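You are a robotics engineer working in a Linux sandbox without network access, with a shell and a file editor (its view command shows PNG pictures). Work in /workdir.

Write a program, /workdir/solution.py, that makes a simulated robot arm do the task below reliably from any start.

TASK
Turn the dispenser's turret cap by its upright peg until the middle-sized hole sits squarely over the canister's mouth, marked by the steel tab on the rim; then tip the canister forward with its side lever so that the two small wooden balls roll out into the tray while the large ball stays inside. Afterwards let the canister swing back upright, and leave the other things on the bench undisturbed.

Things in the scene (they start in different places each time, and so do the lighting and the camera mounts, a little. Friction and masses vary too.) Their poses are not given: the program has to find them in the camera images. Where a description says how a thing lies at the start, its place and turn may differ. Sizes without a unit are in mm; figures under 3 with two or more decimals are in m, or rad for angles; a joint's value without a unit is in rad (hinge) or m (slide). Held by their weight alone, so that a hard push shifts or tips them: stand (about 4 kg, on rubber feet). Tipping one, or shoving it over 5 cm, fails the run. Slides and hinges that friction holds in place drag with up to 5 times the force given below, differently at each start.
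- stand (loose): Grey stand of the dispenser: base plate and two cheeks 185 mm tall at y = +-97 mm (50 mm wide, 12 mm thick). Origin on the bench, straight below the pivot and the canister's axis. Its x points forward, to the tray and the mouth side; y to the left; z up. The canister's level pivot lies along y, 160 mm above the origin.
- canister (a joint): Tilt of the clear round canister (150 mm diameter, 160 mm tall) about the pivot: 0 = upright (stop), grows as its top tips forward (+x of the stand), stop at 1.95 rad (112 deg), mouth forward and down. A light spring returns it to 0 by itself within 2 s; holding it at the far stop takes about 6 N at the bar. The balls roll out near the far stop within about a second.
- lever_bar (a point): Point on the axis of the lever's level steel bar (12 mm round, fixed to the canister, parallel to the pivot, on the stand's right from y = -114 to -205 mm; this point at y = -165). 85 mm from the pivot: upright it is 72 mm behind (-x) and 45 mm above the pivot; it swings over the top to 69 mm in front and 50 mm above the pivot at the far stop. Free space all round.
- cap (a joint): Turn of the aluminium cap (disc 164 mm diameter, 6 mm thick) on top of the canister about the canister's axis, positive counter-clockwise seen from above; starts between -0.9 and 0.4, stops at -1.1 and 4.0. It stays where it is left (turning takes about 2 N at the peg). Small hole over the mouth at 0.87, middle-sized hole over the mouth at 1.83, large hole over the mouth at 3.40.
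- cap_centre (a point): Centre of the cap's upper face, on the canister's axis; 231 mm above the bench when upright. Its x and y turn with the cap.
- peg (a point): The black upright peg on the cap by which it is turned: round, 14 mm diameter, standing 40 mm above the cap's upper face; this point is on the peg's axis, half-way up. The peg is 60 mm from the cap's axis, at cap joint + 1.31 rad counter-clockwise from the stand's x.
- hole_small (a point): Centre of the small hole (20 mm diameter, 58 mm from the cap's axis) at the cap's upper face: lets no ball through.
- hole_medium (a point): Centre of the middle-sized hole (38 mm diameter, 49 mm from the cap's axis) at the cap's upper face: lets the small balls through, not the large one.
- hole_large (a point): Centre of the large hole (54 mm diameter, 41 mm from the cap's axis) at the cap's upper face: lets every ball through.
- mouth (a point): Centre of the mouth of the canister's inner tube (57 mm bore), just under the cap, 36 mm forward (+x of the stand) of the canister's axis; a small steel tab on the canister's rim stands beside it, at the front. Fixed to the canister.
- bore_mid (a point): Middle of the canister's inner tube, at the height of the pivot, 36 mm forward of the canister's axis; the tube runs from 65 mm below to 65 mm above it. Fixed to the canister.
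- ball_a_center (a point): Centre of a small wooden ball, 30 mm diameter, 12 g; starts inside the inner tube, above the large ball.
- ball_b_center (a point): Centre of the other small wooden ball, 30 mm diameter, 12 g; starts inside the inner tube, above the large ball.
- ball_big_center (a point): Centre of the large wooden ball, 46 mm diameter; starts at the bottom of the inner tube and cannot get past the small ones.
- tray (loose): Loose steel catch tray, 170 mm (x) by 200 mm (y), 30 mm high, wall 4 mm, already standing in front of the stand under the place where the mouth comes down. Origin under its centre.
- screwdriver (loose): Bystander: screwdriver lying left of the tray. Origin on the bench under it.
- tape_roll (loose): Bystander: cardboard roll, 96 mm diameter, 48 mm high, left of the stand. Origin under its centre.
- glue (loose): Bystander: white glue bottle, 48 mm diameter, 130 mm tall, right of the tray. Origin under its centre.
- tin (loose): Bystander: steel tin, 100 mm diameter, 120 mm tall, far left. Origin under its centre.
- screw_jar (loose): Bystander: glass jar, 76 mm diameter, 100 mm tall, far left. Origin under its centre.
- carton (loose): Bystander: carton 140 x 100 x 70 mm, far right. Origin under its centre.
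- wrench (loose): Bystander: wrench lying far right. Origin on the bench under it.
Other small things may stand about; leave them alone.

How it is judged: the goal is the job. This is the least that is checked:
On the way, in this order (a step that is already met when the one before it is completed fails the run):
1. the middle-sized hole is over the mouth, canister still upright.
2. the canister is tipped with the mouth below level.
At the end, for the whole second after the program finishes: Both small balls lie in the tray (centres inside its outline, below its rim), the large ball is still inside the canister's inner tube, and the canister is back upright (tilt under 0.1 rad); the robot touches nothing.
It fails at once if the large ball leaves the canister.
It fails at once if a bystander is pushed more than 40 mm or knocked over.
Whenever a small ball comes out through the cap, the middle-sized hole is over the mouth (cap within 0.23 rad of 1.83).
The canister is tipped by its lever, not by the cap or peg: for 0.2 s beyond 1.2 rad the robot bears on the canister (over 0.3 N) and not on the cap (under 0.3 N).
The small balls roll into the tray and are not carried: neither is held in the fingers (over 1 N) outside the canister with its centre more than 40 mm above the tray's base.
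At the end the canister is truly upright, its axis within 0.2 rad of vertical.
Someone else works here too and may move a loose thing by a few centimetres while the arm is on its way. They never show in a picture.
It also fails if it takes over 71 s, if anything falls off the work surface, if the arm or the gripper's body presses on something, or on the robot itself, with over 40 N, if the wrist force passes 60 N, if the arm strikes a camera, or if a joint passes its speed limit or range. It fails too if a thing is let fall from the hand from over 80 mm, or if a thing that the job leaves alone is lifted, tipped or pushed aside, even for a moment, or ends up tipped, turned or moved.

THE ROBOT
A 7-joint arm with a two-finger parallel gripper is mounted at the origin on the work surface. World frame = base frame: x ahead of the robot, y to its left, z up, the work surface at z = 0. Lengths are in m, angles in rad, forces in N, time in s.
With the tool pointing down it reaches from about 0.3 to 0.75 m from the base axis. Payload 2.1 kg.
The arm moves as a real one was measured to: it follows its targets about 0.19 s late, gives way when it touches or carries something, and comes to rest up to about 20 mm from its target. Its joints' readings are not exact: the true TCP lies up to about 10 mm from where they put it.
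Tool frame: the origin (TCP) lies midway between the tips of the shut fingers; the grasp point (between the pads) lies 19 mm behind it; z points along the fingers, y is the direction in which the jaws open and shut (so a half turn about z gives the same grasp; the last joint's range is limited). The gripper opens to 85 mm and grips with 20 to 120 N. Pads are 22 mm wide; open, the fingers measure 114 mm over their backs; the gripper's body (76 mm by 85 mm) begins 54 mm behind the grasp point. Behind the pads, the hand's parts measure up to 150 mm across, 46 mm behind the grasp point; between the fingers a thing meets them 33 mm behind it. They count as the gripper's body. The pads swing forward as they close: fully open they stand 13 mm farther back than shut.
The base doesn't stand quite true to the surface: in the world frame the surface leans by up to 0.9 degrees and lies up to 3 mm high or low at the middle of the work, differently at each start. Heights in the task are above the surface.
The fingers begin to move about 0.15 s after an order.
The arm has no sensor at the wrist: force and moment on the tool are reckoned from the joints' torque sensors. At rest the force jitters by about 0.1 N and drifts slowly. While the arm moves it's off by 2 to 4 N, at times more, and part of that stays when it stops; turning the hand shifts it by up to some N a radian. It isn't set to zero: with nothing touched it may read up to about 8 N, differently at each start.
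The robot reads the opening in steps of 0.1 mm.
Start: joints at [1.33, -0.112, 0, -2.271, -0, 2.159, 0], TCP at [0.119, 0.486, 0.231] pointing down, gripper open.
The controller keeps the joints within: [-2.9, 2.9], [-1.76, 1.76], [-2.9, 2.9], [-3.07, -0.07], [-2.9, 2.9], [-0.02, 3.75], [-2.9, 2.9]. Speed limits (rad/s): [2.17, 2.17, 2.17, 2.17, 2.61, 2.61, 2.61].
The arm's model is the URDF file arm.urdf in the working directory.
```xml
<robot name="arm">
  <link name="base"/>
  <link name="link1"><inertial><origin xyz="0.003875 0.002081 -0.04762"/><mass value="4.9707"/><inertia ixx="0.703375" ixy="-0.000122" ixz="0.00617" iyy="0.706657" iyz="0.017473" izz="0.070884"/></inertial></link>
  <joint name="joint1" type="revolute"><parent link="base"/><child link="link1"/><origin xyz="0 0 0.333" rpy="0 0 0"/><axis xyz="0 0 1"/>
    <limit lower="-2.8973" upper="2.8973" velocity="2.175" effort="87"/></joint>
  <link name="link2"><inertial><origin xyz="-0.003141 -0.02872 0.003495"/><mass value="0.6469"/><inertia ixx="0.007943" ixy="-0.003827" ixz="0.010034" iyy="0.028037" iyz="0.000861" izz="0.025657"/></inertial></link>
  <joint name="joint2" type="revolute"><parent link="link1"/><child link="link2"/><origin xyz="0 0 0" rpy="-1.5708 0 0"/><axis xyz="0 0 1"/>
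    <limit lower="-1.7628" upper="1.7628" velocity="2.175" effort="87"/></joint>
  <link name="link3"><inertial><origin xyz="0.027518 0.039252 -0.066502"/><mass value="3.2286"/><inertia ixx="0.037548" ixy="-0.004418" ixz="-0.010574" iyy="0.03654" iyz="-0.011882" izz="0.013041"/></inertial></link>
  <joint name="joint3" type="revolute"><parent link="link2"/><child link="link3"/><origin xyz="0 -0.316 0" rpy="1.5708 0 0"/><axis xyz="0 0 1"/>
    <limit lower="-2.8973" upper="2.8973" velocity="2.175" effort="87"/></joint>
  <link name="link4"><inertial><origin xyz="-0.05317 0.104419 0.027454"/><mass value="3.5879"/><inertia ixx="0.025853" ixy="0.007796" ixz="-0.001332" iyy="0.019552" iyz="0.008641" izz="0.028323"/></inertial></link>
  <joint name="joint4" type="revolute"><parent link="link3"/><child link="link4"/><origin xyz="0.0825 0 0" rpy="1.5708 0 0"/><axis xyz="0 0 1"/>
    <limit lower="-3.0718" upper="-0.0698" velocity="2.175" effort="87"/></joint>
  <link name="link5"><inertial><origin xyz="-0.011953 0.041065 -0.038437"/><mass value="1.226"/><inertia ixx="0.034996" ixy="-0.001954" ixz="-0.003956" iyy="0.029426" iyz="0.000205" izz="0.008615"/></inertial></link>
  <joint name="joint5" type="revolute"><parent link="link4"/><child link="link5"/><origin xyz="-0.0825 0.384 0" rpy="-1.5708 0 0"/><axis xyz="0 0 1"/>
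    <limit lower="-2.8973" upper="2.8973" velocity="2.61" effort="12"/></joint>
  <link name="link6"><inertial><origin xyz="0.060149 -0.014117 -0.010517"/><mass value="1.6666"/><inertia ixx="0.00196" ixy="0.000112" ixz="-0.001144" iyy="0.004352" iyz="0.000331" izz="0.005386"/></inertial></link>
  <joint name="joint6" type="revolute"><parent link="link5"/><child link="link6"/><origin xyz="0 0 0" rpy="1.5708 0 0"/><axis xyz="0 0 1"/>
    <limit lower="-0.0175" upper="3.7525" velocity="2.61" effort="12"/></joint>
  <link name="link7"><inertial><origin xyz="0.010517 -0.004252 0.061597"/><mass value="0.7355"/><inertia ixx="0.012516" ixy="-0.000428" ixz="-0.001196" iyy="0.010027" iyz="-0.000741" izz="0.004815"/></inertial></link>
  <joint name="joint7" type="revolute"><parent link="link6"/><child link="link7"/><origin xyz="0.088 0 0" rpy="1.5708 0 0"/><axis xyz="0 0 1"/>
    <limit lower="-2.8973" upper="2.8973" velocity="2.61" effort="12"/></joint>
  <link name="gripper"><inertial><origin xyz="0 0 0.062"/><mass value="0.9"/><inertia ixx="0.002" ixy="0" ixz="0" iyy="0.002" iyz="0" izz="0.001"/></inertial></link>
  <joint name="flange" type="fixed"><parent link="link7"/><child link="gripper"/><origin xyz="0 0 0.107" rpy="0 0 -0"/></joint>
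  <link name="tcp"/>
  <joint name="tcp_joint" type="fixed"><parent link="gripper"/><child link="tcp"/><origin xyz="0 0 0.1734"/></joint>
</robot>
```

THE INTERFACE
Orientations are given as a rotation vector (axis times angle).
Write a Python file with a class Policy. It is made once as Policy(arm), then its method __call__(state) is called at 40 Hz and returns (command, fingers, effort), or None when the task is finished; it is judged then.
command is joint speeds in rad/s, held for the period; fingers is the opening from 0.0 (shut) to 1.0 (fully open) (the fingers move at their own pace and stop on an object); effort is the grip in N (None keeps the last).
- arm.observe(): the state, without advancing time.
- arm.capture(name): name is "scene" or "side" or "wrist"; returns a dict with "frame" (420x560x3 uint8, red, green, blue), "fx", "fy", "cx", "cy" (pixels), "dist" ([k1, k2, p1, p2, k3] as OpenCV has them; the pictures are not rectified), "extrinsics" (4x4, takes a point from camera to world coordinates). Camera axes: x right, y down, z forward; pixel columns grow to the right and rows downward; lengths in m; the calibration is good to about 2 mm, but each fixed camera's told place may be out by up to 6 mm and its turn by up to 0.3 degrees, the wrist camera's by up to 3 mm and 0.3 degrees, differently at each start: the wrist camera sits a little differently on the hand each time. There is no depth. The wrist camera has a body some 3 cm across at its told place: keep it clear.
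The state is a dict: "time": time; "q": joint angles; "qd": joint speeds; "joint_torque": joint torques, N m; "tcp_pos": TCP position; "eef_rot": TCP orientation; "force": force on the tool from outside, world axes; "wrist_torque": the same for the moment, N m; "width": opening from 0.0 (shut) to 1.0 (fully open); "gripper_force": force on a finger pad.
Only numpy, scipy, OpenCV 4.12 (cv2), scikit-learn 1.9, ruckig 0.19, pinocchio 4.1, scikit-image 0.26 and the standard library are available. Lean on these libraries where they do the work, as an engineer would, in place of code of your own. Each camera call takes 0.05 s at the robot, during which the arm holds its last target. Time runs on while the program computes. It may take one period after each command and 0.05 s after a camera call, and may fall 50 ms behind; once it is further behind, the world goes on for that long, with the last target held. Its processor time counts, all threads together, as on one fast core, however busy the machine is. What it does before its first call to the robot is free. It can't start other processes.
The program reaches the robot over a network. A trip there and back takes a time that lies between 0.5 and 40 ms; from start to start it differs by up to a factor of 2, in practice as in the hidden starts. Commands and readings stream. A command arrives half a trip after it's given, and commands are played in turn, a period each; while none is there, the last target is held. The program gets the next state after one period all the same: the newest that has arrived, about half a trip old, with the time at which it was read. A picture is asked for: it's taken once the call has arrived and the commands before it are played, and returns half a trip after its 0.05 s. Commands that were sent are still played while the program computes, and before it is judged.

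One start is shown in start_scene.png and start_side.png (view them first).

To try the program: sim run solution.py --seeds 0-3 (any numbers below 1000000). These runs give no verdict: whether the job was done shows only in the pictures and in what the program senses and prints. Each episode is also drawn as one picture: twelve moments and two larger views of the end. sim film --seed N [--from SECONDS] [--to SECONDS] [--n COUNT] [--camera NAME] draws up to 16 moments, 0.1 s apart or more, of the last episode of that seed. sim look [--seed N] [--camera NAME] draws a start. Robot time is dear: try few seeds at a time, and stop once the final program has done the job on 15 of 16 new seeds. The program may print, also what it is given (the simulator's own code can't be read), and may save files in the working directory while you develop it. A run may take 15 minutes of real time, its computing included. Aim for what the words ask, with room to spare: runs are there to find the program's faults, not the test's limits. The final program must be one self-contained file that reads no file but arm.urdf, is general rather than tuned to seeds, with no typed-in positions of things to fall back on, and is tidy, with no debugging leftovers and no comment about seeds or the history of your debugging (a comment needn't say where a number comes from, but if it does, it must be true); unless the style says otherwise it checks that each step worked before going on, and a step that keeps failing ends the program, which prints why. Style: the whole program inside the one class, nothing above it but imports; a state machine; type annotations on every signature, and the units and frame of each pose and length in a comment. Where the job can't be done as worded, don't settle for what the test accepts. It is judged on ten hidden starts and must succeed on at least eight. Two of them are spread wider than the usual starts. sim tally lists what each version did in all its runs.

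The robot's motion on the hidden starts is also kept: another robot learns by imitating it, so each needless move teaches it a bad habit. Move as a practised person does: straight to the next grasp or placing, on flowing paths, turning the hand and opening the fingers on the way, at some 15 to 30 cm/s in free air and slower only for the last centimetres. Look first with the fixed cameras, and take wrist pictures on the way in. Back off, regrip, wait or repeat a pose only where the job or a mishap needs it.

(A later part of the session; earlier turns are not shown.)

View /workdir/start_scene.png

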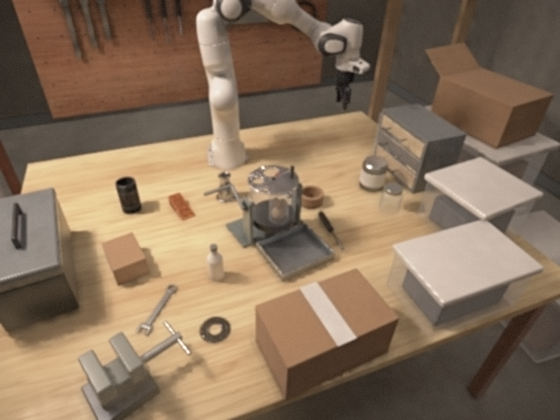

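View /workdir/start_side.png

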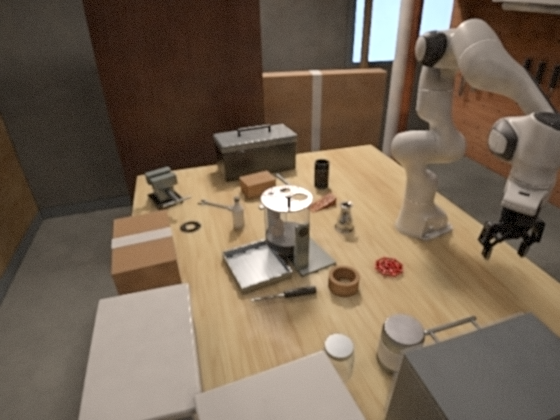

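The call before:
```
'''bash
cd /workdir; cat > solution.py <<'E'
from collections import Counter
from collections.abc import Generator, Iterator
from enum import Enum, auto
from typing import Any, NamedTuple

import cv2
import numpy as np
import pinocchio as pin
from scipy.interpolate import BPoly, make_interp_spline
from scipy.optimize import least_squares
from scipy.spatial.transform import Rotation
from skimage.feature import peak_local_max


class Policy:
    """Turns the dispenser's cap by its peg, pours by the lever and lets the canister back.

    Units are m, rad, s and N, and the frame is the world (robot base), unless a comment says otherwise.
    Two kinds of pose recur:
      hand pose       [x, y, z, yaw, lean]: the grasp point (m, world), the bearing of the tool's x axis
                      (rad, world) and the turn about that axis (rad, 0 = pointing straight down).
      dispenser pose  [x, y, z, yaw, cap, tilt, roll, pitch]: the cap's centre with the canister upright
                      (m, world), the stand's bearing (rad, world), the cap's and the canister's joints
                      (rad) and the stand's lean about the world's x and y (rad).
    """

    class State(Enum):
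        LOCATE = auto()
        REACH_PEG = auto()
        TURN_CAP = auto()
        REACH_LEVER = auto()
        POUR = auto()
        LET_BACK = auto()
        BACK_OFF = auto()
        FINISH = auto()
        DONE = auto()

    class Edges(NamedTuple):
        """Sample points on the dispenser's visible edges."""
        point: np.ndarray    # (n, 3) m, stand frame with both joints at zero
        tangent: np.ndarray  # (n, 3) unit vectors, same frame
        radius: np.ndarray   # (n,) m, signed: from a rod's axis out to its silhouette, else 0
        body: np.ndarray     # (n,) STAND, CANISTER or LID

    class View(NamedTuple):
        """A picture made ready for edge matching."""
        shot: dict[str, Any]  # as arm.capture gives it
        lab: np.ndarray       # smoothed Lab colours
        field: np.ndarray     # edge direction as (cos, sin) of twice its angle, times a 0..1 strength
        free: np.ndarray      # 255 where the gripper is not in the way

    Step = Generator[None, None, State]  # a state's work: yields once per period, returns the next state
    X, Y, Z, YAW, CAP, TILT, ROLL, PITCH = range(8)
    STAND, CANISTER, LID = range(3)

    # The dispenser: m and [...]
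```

```text
0.00 locate       [0.119 0.485 0.247 1.33  0.   ] v 0.00 e [ 0.   0.1 -0. ] push 0.0 cap -0.300 tilt 0.000 cmd 1.25
0.19 reach_peg    [0.119 0.485 0.247 1.33  0.   ] v 0.00 e [-0.   0.2  0.5] push 0.0 cap -0.300 tilt 0.000 cmd 0.07
0.24 reach_peg    [0.119 0.485 0.247 1.33  0.   ] v 0.00 e [-0.   0.3  0.7] push 0.0 cap -0.300 tilt 0.000 cmd 0.49
0.34 reach_peg    [0.12  0.485 0.247 1.329 0.   ] v 0.01 e [-0.3  0.3  0.6] push 0.0 cap -0.300 tilt 0.000 cmd 0.21
0.44 reach_peg    [0.122 0.484 0.249 1.323 0.   ] v 0.04 e [-0.1 -1.3  1.4] push 0.0 cap -0.300 tilt 0.000 cmd 0.65
0.54 reach_peg    [0.127 0.482 0.252 1.307 0.   ] v 0.10 e [-1.2 -2.1  1.6] push 0.0 cap -0.300 tilt 0.000 cmd 0.33
0.64 reach_peg    [0.136 0.474 0.259 1.272 0.   ] v 0.17 e [-1.3 -2.   2.3] push 0.0 cap -0.300 tilt 0.000 cmd 0.45
0.74 reach_peg    [0.148 0.462 0.27  1.222 0.   ] v 0.23 e [-1.2 -0.9  2. ] push 0.0 cap -0.300 tilt 0.000 cmd 0.52
0.84 reach_peg    [0.165 0.447 0.284 1.157 0.   ] v 0.28 e [-0.9 -0.3  1.2] push 0.0 cap -0.300 tilt 0.000 cmd 0.54
0.94 reach_peg    [0.184 0.43  0.298 1.082 0.   ] v 0.29 e [-0.6 -0.2  0.4] push 0.0 cap -0.300 tilt 0.000 cmd 0.58
1.04 reach_peg    [0.203 0.413 0.311 1.004 0.   ] v 0.29 e [-0.6  0.   0. ] push 0.0 cap -0.300 tilt 0.000 cmd 0.59
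1.14 reach_peg    [0.223 0.395 0.321 0.925 0.   ] v 0.29 e [-0.4  0.6  0.5] push 0.0 cap -0.300 tilt 0.000 cmd 0.61
1.24 reach_peg    [0.244 0.377 0.332 0.846 0.   ] v 0.29 e [-0.2  0.9  0.7] push 0.0 cap -0.300 tilt 0.000 cmd 0.62
1.34 reach_peg    [0.264 0.359 0.341 0.766 0.   ] v 0.29 e [-0.2  0.7  0.4] push 0.0 cap -0.300 tilt 0.000 cmd 0.63
1.44 reach_peg    [0.285 0.341 0.35  0.685 0.   ] v 0.29 e [-0.3  0.3  0.1] push 0.0 cap -0.300 tilt 0.000 cmd 0.63
1.54 reach_peg    [0.306 0.323 0.358 0.603 0.   ] v 0.29 e [-0.5  0.   0. ] push 0.0 cap -0.300 tilt 0.000 cmd 0.62
1.64 reach_peg    [0.327 0.305 0.365 0.521 0.001] v 0.29 e [-0.3  0.2 -0. ] push 0.0 cap -0.300 tilt 0.000 cmd 0.61
1.74 reach_peg    [0.348 0.286 0.371 0.438 0.   ] v 0.29 e [-0.2  0.2 -0. ] push 0.0 cap -0.300 tilt 0.000 cmd 0.59
1.84 reach_peg    [0.37  0.268 0.375 0.354 0.   ] v 0.29 e [-0.2  0.1  0. ] push 0.0 cap -0.300 tilt 0.000 cmd 0.57
1.94 reach_peg    [0.392 0.249 0.379 0.27  0.   ] v 0.29 e [-0.4 -0.1  0.1] push 0.0 cap -0.300 tilt 0.000 cmd 0.55
2.04 reach_peg    [0.413 0.23  0.381 0.186 0.   ] v 0.29 e [-0.6 -0.2  0.2] push 0.0 cap -0.300 tilt 0.000 cmd 0.52
2.14 reach_peg    [0.435 0.212 0.383 0.101 0.001] v 0.29 e [-0.9 -0.4  0.3] push 0.0 cap -0.300 tilt 0.000 cmd 0.50
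2.24 reach_peg    [0.457 0.193 0.382 0.017 0.001] v 0.29 e [-0.7 -0.3  0.3] push 0.0 cap -0.300 tilt 0.000 cmd 0.01
2.39 reach_peg    [ 0.489  0.164  0.378 -0.107 -0.001] v 0.24 e [ 0.9 -0.4  0. ] push 0.0 cap -0.300 tilt 0.000 cmd 0.62
2.49 reach_peg    [ 0.509  0.147  0.372 -0.193 -0.001] v 0.29 e [ 1.8 -2.  -0.6] push 0.0 cap -0.300 tilt 0.000 cmd 0.77
2.65 reach_peg    [ 0.539  0.12   0.353 -0.345  0.002] v 0.26 e [ 0.4 -1.  -0.3] push 0.0 cap -0.300 tilt 0.000 cmd 0.76
2.75 reach_peg    [ 0.55   0.11   0.337 -0.412 -0.   ] v 0.22 e [ 0.4 -0.4 -1.9] push 0.0 cap -0.300 tilt 0.000 cmd 0.73
2.90 reach_peg    [ 0.558  0.104  0.308 -0.464  0.002] v 0.16 e [-1.2 -0.2 -1.2] push 0.0 cap -0.300 tilt 0.000 cmd 0.40
3.00 reach_peg    [ 0.557  0.104  0.296 -0.467  0.002] v 0.05 e [-0.8 -0.2 -1.5] push 0.0 cap -0.300 tilt 0.000 cmd 0.69
3.10 reach_peg    [ 0.557  0.104  0.295 -0.466  0.002] v 0.01 e [-0.7 -0.2  1.9] push 0.0 cap -0.300 tilt 0.000 cmd 0.27
3.20 reach_peg    [ 0.557  0.104  0.293 -0.466 -0.   ] v 0.04 e [-0.  -0.1  1.4] push 0.0 cap -0.300 tilt 0.000 cmd 0.23
3.30 reach_peg    [ 0.556  0.104  0.287 -0.465 -0.002] v 0.08 e [ 0.6 -0.  -0.3] push 0.0 cap -0.300 tilt 0.000 cmd 0.23
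3.40 reach_peg    [ 0.557  0.104  0.279 -0.465  0.   ] v 0.09 e [ 0.1 -0.2 -0.8] push 0.0 cap -0.300 tilt 0.000 cmd 0.14
3.50 reach_peg    [ 0.556  0.104  0.269 -0.464  0.001] v 0.09 e [ 0.2 -0.2 -0.4] push 0.0 cap -0.300 tilt 0.000 cmd 0.03
3.60 reach_peg    [ 0.556  0.104  0.262 -0.464  0.001] v 0.04 e [ 0.2 -0.2  0. ] push 0.0 cap -0.300 tilt 0.000 cmd 0.39
3.70 reach_peg    [ 0.556  0.104  0.261 -0.464  0.001] v 0.00 e [ 0.3 -0.2  0.5] push 0.0 cap -0.300 tilt 0.000 cmd 0.01
3.80 reach_peg    [ 0.556  0.104  0.26  -0.463  0.001] v 0.00 e [ 0.3 -0.2  0.5] push 0.0 cap -0.300 tilt 0.000 cmd 0.00
3.90 turn_cap     [ 0.556  0.104  0.261 -0.463  0.001] v 0.00 e [ 0.3 -0.2  0.5] push -0.0 cap -0.300 tilt 0.000 cmd 0.04
4.00 turn_cap     [ 0.556  0.104  0.261 -0.463  0.001] v 0.00 e [ 0.3 -0.2  0.5] push -0.1 cap -0.300 tilt 0.000 cmd 0.44
4.10 turn_cap     [ 0.556  0.104  0.261 -0.451  0.001] v 0.00 e [-0.3  0.1  0.4] push -0.1 cap -0.300 tilt 0.000 cmd 1.07
4.20 turn_cap     [ 0.556  0.104  0.261 -0.406  0.001] v 0.00 e [-2.3  1.   0.4] push 0.2 cap -0.297 tilt 0.000 cmd 1.59
4.30 turn_cap     [ 0.555  0.105  0.261 -0.311  0.004] v 0.04 e [-6.3  2.4  0.4] push 1.5 cap -0.273 tilt 0.000 cmd 1.58
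4.40 turn_cap     [ 0.547  0.108  0.26  -0.172  0.003] v 0.12 e [-6.6  1.5  0.5] push 3.4 cap -0.138 tilt 0.000 cmd 1.45
4.50 turn_cap     [ 0.534  0.11   0.26  -0.021  0.001] v 0.14 e [-2.3  0.   0.5] push 4.4 cap 0.080 tilt 0.000 cmd 1.48
4.60 turn_cap     [ 0.521  0.109  0.261  0.127 -0.   ] v 0.12 e [2.2 0.2 0.5] push 4.2 cap 0.303 tilt 0.000 cmd 1.51
4.70 turn_cap     [0.511 0.107 0.261 0.273 0.   ] v 0.08 e [3.6 1.  0.4] push 3.3 cap 0.478 tilt 0.000 cmd 1.52
4.80 turn_cap     [ 0.505  0.105  0.261  0.419 -0.001] v 0.04 e [0.3 0.1 0.4] push 2.9 cap 0.571 tilt 0.000 cmd 1.55
4.90 turn_cap     [ 0.5    0.102  0.261  0.565 -0.002] v 0.07 e [-2.4 -1.5  0.5] push 3.4 cap 0.662 tilt 0.000 cmd 1.58
5.00 turn_cap     [ 0.493  0.098  0.26   0.711 -0.002] v 0.10 e [-2.4 -1.9  0.5] push 4.2 cap 0.802 tilt 0.000 cmd 1.60
5.16 turn_cap     [ 0.482  0.086  0.26   0.934 -0.001] v 0.11 e [ 0.  -0.   0.5] push 4.6 cap 1.079 tilt 0.000 cmd 2.35
5.26 turn_cap     [ 0.477  0.078  0.261  1.043 -0.001] v 0.09 e [0.4 0.7 0.5] push 4.4 cap 1.240 tilt 0.000 cmd 1.68
5.36 turn_cap     [ 0.473  0.07   0.261  1.206 -0.   ] v 0.08 e [0.2 0.4 0.5] push 4.2 cap 1.375 tilt 0.000 cmd 1.66
5.46 turn_cap     [0.471 0.063 0.261 1.37  0.   ] v 0.08 e [0.1 0.2 0.5] push 4.2 cap 1.508 tilt 0.000 cmd 1.40
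5.56 turn_cap     [0.47  0.055 0.261 1.522 0.   ] v 0.08 e [0.  0.1 0.5] push 4.1 cap 1.643 tilt 0.000 cmd 0.59
5.66 turn_cap     [0.47  0.048 0.26  1.648 0.   ] v 0.06 e [-0.1  0.2  0.5] push 4.1 cap 1.758 tilt 0.000 cmd 0.07
5.76 turn_cap     [0.47  0.044 0.26  1.721 0.001] v 0.03 e [-0.1  0.5  0.5] push 4.0 cap 1.829 tilt 0.000 cmd 0.22
5.86 turn_cap     [0.47  0.042 0.26  1.743 0.001] v 0.00 e [-0.1  0.8  0.5] push 3.8 cap 1.852 tilt 0.000 cmd 0.01
6.01 turn_cap     [ 0.471  0.099  0.25   1.78  -0.02 ] v 0.22 e [ -0.5 -56.4  11.3] push 0.0 cap 1.854 tilt 0.001 cmd 0.00
6.11 turn_cap     [0.464 0.093 0.246 1.772 0.014] v 0.01 e [  6.9 -50.3  15.2] push 0.0 cap 1.854 tilt -0.088 cmd 0.00
6.19 reach_lever  [0.467 0.082 0.248 1.75  0.009] v 0.24 e [  3.9 -38.5  13. ] push 0.0 cap 1.854 tilt -0.088 cmd 1.77
6.21 reach_lever  [0.468 0.076 0.249 1.743 0.007] v 0.25 e [  2.6 -32.6  11.9] push 0.0 cap 1.854 tilt -0.088 cmd 0.14
6.31 reach_lever  [ 0.472  0.051  0.254  1.73  -0.002] v 0.26 e [-1.2 -7.7  6.8] push 0.0 cap 1.854 tilt -0.088 cmd 0.09
6.41 reach_lever  [0.471 0.03  0.261 1.725 0.   ] v 0.16 e [-0.3 11.1  0.7] push 0.0 cap 1.854 tilt -0.088 cmd 0.16
6.51 reach_lever  [ 0.47   0.021  0.268  1.721 -0.002] v 0.07 e [ 0.6 14.2 -3.8] push 0.0 cap 1.854 tilt -0.088 cmd 0.06
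6.67 reach_lever  [ 0.47   0.012  0.274  1.717 -0.005] v 0.08 e [ 1.1  1.4 -4. ] push 0.0 cap 1.854 tilt -0.088 cmd 0.70
6.77 reach_lever  [ 0.471 -0.003  0.277  1.713 -0.004] v 0.23 e [ 1.  -5.3 -1.8] push 0.0 cap 1.854 tilt -0.088 cmd 0.63
6.87 reach_lever  [ 0.472 -0.031  0.281  1.704 -0.002] v 0.33 e [ 0.9 -4.4 -0.3] push 0.0 cap 1.854 tilt -0.088 cmd 0.44
6.97 reach_lever  [ 0.472 -0.065  0.283  1.693 -0.001] v 0.33 e [ 0.8 -0.1  0.2] push 0.0 cap 1.854 tilt -0.088 cmd 0.26
7.07 reach_lever  [ 0.473 -0.094  0.281  1.683  0.001] v 0.25 e [1.3 3.1 0. ] push 0.0 cap 1.854 tilt -0.088 cmd 0.50
7.17 reach_lever  [ 0.474 -0.113  0.273  1.676 -0.   ] v 0.17 e [ 0.8  3.8 -0.3] push 0.0 cap 1.854 tilt -0.088 cmd 0.37
7.27 reach_lever  [ 0.475 -0.121  0.259  1.673 -0.003] v 0.16 e [-0.3  2.5 -0.5] push 0.0 cap 1.854 tilt -0.088 cmd 0.31
7.37 reach_lever  [ 0.476 -0.123  0.245  1.672 -0.005] v 0.13 e [-0.9  1.1 -0.4] push 0.0 cap 1.854 tilt -0.088 cmd 0.25
7.47 reach_lever  [ 0.475 -0.122  0.234  1.672 -0.005] v 0.10 e [-0.3  0.8  0.7] push 0.0 cap 1.854 tilt -0.088 cmd 0.23
7.57 reach_lever  [ 0.474 -0.122  0.224  1.672 -0.003] v 0.09 e [0.4 0.6 1. ] push 0.0 cap 1.854 tilt -0.088 cmd 0.23
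7.67 reach_lever  [ 0.474 -0.122  0.216  1.672 -0.003] v 0.08 e [0.4 0.6 0.5] push 0.0 cap 1.854 tilt -0.088 cmd 0.21
7.77 reach_lever  [ 0.475 -0.122  0.209  1.672 -0.004] v 0.05 e [ 0.   0.6 -0.6] push 0.0 cap 1.854 tilt -0.088 cmd 0.12
7.87 reach_lever  [ 0.475 -0.122  0.206  1.672 -0.005] v 0.01 e [-0.3  0.7 -0.8] push 0.0 cap 1.854 tilt -0.088 cmd 0.20
7.97 reach_lever  [ 0.475 -0.122  0.205  1.672 -0.005] v 0.00 e [-0.3  0.6 -0.5] push 0.0 cap 1.854 tilt -0.088 cmd 0.00
8.07 reach_lever  [ 0.475 -0.122  0.205  1.672 -0.005] v 0.00 e [-0.3  0.5 -0.4] push 0.0 cap 1.854 tilt -0.088 cmd 0.00
8.12 pour         [ 0.475 -0.122  0.205  1.673 -0.004] v 0.00 e [-0.3  0.4 -0.4] push -0.0 cap 1.854 tilt -0.088 cmd 0.03
8.17 pour         [ 0.475 -0.122  0.205  1.673 -0.004] v 0.00 e [-0.3  0.4 -0.4] push -0.1 cap 1.854 tilt -0.088 cmd 0.44
8.27 pour         [ 0.475 -0.122  0.205  1.673 -0.004] v 0.00 e [-0.2  0.4 -0.4] push -0.2 cap 1.854 tilt -0.089 cmd 0.40
8.37 pour         [ 0.475 -0.122  0.205  1.673 -0.003] v 0.00 e [1.2 0.5 1.6] push 0.0 cap 1.854 tilt -0.088 cmd 0.66
8.47 pour         [ 0.477 -0.122  0.208  1.672  0.006] v 0.06 e [4.6 0.9 6.2] push 1.4 cap 1.854 tilt -0.061 cmd 0.67
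8.57 pour         [ 0.484 -0.121  0.217  1.67   0.014] v 0.18 e [6.7 1.1 7. ] push 3.8 cap 1.854 tilt 0.072 cmd 0.64
8.67 pour         [ 0.502 -0.119  0.232  1.671 -0.   ] v 0.27 e [1.  0.6 0.5] push 5.1 cap 1.854 tilt 0.344 cmd 0.40
8.77 pour         [ 0.522 -0.117  0.242  1.67  -0.018] v 0.15 e [-6.3 -0.3 -2.2] push 3.9 cap 1.854 tilt 0.621 cmd 0.45
8.87 pour         [ 0.53  -0.116  0.243  1.668  0.005] v 0.04 e [0.8 0.5 0.4] push 3.2 cap 1.854 tilt 0.714 cmd 0.72
8.97 pour         [ 0.537 -0.116  0.244  1.668  0.021] v 0.13 e [8.3 1.3 0.7] push 4.8 cap 1.854 tilt 0.797 cmd 0.59
9.07 pour         [ 0.554 -0.114  0.245  1.669  0.012] v 0.19 e [ 6.3  1.  -0.8] push 6.7 cap 1.854 tilt 0.993 cmd 0.45
9.17 pour         [ 0.572 -0.112  0.241  1.669  0.007] v 0.19 e [ 2.4  0.6 -0.8] push 7.7 cap 1.854 tilt 1.215 cmd 0.37
9.27 pour         [ 0.588 -0.111  0.234  1.669  0.006] v 0.17 e [-0.2  0.4  0.2] push 7.9 cap 1.854 tilt 1.425 cmd 0.07
9.37 pour         [ 0.602 -0.109  0.224  1.67   0.002] v 0.14 e [-1.2  0.3  1.1] push 7.6 cap 1.854 tilt 1.619 cmd 0.06
9.47 pour         [ 0.609 -0.109  0.217  1.67   0.001] v 0.06 e [-0.3  0.4  0.4] push 7.3 cap 1.854 tilt 1.743 cmd 0.15
9.57 pour         [ 0.611 -0.108  0.215  1.671  0.002] v 0.01 e [ 0.8  0.5 -0.9] push 7.5 cap 1.854 tilt 1.781 cmd 0.11
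9.78 pour         [ 0.611 -0.108  0.215  1.671  0.002] v 0.00 e [ 1.3  0.6 -1.4] push 8.1 cap 1.854 tilt 1.785 cmd 0.02
10.10 pour         [ 0.611 -0.108  0.215  1.671  0.002] v 0.00 e [ 1.2  0.5 -1.2] push 8.8 cap 1.854 tilt 1.788 cmd 0.02
10.42 pour         [ 0.611 -0.108  0.215  1.671  0.002] v 0.00 e [ 1.   0.5 -1. ] push 9.3 cap 1.854 tilt 1.792 cmd 0.01
10.74 pour         [ 0.611 -0.108  0.214  1.672  0.001] v 0.00 e [ 0.8  0.5 -0.8] push 9.8 cap 1.854 tilt 1.795 cmd 0.01
10.90 let_back     [ 0.612 -0.108  0.214  1.672  0.001] v 0.00 e [ 0.7  0.5 -0.7] push 10.0 cap 1.854 tilt 1.796 cmd 0.01
10.95 let_back     [ 0.612 -0.108  0.214  1.672  0.001] v 0.00 e [ 0.6  0.5 -0.6] push 10.1 cap 1.854 tilt 1.797 cmd 0.43
11.05 let_back     [ 0.612 -0.108  0.214  1.672  0.001] v 0.00 e [ 0.6  0.5 -0.6] push 10.3 cap 1.854 tilt 1.797 cmd 0.55
11.15 let_back     [ 0.612 -0.108  0.214  1.672  0.001] v 0.01 e [-0.9  0.3  1.1] push 10.2 cap 1.854 tilt 1.795 cmd 0.60
11.25 let_back     [ 0.609 -0.108  0.217  1.671 -0.001] v 0.07 e [-4.3 -0.   4.5] push 9.1 cap 1.854 tilt 1.757 cmd 0.42
11.35 let_back     [ 0.602 -0.109  0.224  1.669 -0.006] v 0.13 e [-7.6 -0.3  5.9] push 6.9 cap 1.854 tilt 1.638 cmd 0.63
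11.45 let_back     [ 0.589 -0.11   0.233  1.669 -0.01 ] v 0.18 e [-7.9 -0.3  4.1] push 4.6 cap 1.854 tilt 1.455 cmd 0.57
11.55 let_back     [ 0.571 -0.112  0.241  1.669 -0.01 ] v 0.20 e [-4.6 -0.   1.3] push 2.9 cap 1.854 tilt 1.231 cmd 0.46
11.65 let_back     [ 0.552 -0.114  0.245  1.669 -0.005] v 0.20 e [ 0.4  0.5 -0.1] push 2.6 cap 1.854 tilt 0.993 cmd 0.41
11.75 let_back     [ 0.535 -0.116  0.244  1.669 -0.002] v 0.13 e [2.5 0.7 0.2] push 3.2 cap 1.854 tilt 0.787 cmd 0.48
11.85 let_back     [ 0.525 -0.117  0.242  1.67  -0.015] v 0.08 e [-2.8  0.2 -0.8] push 3.0 cap 1.854 tilt 0.672 cmd 0.61
11.95 let_back     [ 0.515 -0.118  0.239  1.67  -0.019] v 0.15 e [-6.2 -0.2 -2.9] push 1.6 cap 1.854 tilt 0.546 cmd 0.49
12.05 let_back     [ 0.499 -0.119  0.23   1.669 -0.007] v 0.21 e [-2.5  0.2 -2. ] push 0.3 cap 1.854 tilt 0.329 cmd 0.28
12.15 let_back     [ 0.484 -0.121  0.217  1.669  0.001] v 0.16 e [1.1 0.6 1. ] push 0.3 cap 1.854 tilt 0.096 cmd 0.08
12.25 let_back     [ 0.478 -0.122  0.209  1.669 -0.002] v 0.05 e [0.9 0.5 1.2] push 0.8 cap 1.854 tilt -0.033 cmd 0.13
12.35 let_back     [ 0.477 -0.122  0.208  1.669 -0.006] v 0.00 e [-0.6  0.4 -1.1] push 0.8 cap 1.854 tilt -0.052 cmd 0.41
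12.45 let_back     [ 0.477 -0.122  0.208  1.669 -0.006] v 0.00 e [-0.9  0.4 -1.5] push 0.0 cap 1.854 tilt -0.053 cmd 0.00
12.55 let_back     [ 0.477 -0.122  0.208  1.669 -0.006] v 0.00 e [-0.8  0.3 -1.4] push 0.0 cap 1.854 tilt -0.054 cmd 0.00
12.60 finish       [ 0.477 -0.122  0.208  1.669 -0.006] v 0.00 e [-0.8  0.3 -1.4] push 0.0 cap 1.854 tilt -0.054 cmd 0.15
12.65 finish       [ 0.477 -0.122  0.208  1.669 -0.006] v 0.00 e [-0.8  0.3 -1.4] push 0.0 cap 1.854 tilt -0.054 cmd 0.42
12.75 finish       [ 0.477 -0.122  0.208  1.669 -0.006] v 0.00 e [-0.7  0.3 -1.3] push 0.0 cap 1.854 tilt -0.054 cmd 0.29
12.85 finish       [ 0.476 -0.122  0.209  1.669 -0.006] v 0.04 e [-0.6  0.2 -0.4] push 0.0 cap 1.854 tilt -0.054 cmd 0.41
12.95 finish       [ 0.476 -0.121  0.217  1.67  -0.003] v 0.11 e [ 0.3 -0.1  0.7] push 0.0 cap 1.854 tilt -0.054 cmd 0.54
13.05 finish       [ 0.475 -0.121  0.231  1.67  -0.   ] v 0.18 e [ 0.4 -0.3  0.6] push 0.0 cap 1.854 tilt -0.054 cmd 0.37
13.15 finish       [ 0.476 -0.121  0.251  1.671 -0.   ] v 0.20 e [ 0.1 -0.3  0.6] push 0.0 cap 1.854 tilt -0.054 cmd 0.27
13.25 finish       [ 0.476 -0.121  0.269  1.671  0.   ] v 0.15 e [ 0.3 -0.5  0. ] push 0.0 cap 1.854 tilt -0.054 cmd 0.09
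13.35 finish       [ 0.476 -0.121  0.28   1.671 -0.   ] v 0.09 e [ 0.4 -0.5 -0.6] push 0.0 cap 1.854 tilt -0.054 cmd 0.05
13.45 finish       [ 0.475 -0.121  0.285  1.671 -0.001] v 0.02 e [ 0.4 -0.5 -1.1] push 0.0 cap 1.854 tilt -0.054 cmd 0.41
Done.
T 13.610000000000728 max speed 1.71472821798629 2.6325978612919134 [-0.248 -0.175 -0.004 -2.244  0.008  2.068 -1.927]
0.00 locate       [0.119 0.485 0.247 1.33  0.   ] v 0.00 e [ 0.   0.1 -0. ] push 0.0 cap -0.900 tilt 0.000 cmd 1.25
0.19 reach_peg    [0.119 0.485 0.247 1.33  0.   ] v 0.00 e [-0.   0.2  0.5] push 0.0 cap -0.900 tilt 0.000 cmd 0.07
4.48 turn_cap     [ 0.671 -0.03   0.259 -0.566  0.   ] v 0.00 e [0.5 0.9 2.2] push 0.0 cap -0.900 tilt 0.000 cmd 0.00
8.87 reach_lever  [ 0.582 -0.098  0.257  2.016  0.031] v 0.10 e [ 10.  -14.9   3.9] push 0.0 cap 1.845 tilt -0.008 cmd 1.06
9.53 back_off     [ 0.622 -0.155  0.271  2.05   0.118] v 0.20 e [  2.2 -18.9   7.7] push 0.0 cap 1.845 tilt -0.008 cmd 1.96
10.50 locate       [ 0.629 -0.252  0.293  2.145  0.445] v 0.37 e [40.5  3.3 57.8] push 0.0 cap 1.845 tilt -0.008 cmd 1.96
10.69 reach_lever  [ 0.647 -0.249  0.351  2.177  0.362] v 0.34 e [20.5  1.6  0.4] push 0.0 cap 1.845 tilt -0.008 cmd 1.96
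10.80 back_off     [ 0.646 -0.246  0.378  2.183  0.339] v 0.17 e [ 20.6  -1.2 -26.7] push 0.0 cap 1.845 tilt -0.008 cmd 1.96
11.40 locate       [ 0.641 -0.244  0.338  2.184  0.398] v 0.38 e [34.1 -9.1 26.1] push 0.0 cap 1.845 tilt -0.008 cmd 1.96
11.59 reach_lever  [ 0.632 -0.242  0.275  2.16   0.476] v 0.35 e [ 45.3 -12.   88.6] push 0.0 cap 1.845 tilt -0.008 cmd 1.96
11.69 finish       [ 0.631 -0.244  0.247  2.155  0.501] v 0.13 e [ 46.5 -10.4 116.4] push 0.0 cap 1.845 tilt -0.008 cmd 1.96
Stopped: could not grip the lever (3 tries).
T 12.400000000000539 max speed 0.7784724567671852 1.8924813538942422 [-0.231  0.819 -0.007 -0.618 -0.325  1.208 -2.497]
0.00 locate       [0.119 0.485 0.247 1.33  0.   ] v 0.00 e [ 0.   0.1 -0. ] push 0.0 cap 0.400 tilt 0.000 cmd 1.25
0.19 reach_peg    [0.119 0.485 0.247 1.33  0.   ] v 0.00 e [-0.   0.2  0.5] push 0.0 cap 0.400 tilt 0.000 cmd 0.07
3.50 turn_cap     [ 0.466  0.254  0.261 -0.46   0.001] v 0.00 e [ 0.4 -0.5 -0.1] push -0.0 cap 0.400 tilt 0.000 cmd 0.04
5.29 reach_lever  [ 0.418  0.264  0.247  0.999 -0.021] v 0.28 e [-29.4 -30.8  14.4] push 0.0 cap 1.847 tilt 0.030 cmd 1.96
7.22 pour         [0.288 0.105 0.205 0.971 0.003] v 0.00 e [-0.7 -0.4 -0.1] push -0.0 cap 1.847 tilt 0.030 cmd 0.02
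10.00 let_back     [0.401 0.028 0.214 0.97  0.003] v 0.00 e [ 0.7 -1.3 -0.8] push 10.3 cap 1.847 tilt 1.913 cmd 0.01
11.70 finish       [0.29  0.104 0.208 0.969 0.001] v 0.00 e [-1.1 -0.  -1.6] push 0.0 cap 1.847 tilt 0.073 cmd 0.26
Done.
T 12.710000000000587 max speed 1.9311963870767166 8.590848482481674 [ 0.345 -0.797 -0.003 -2.75   0.002  1.95  -0.629]
```

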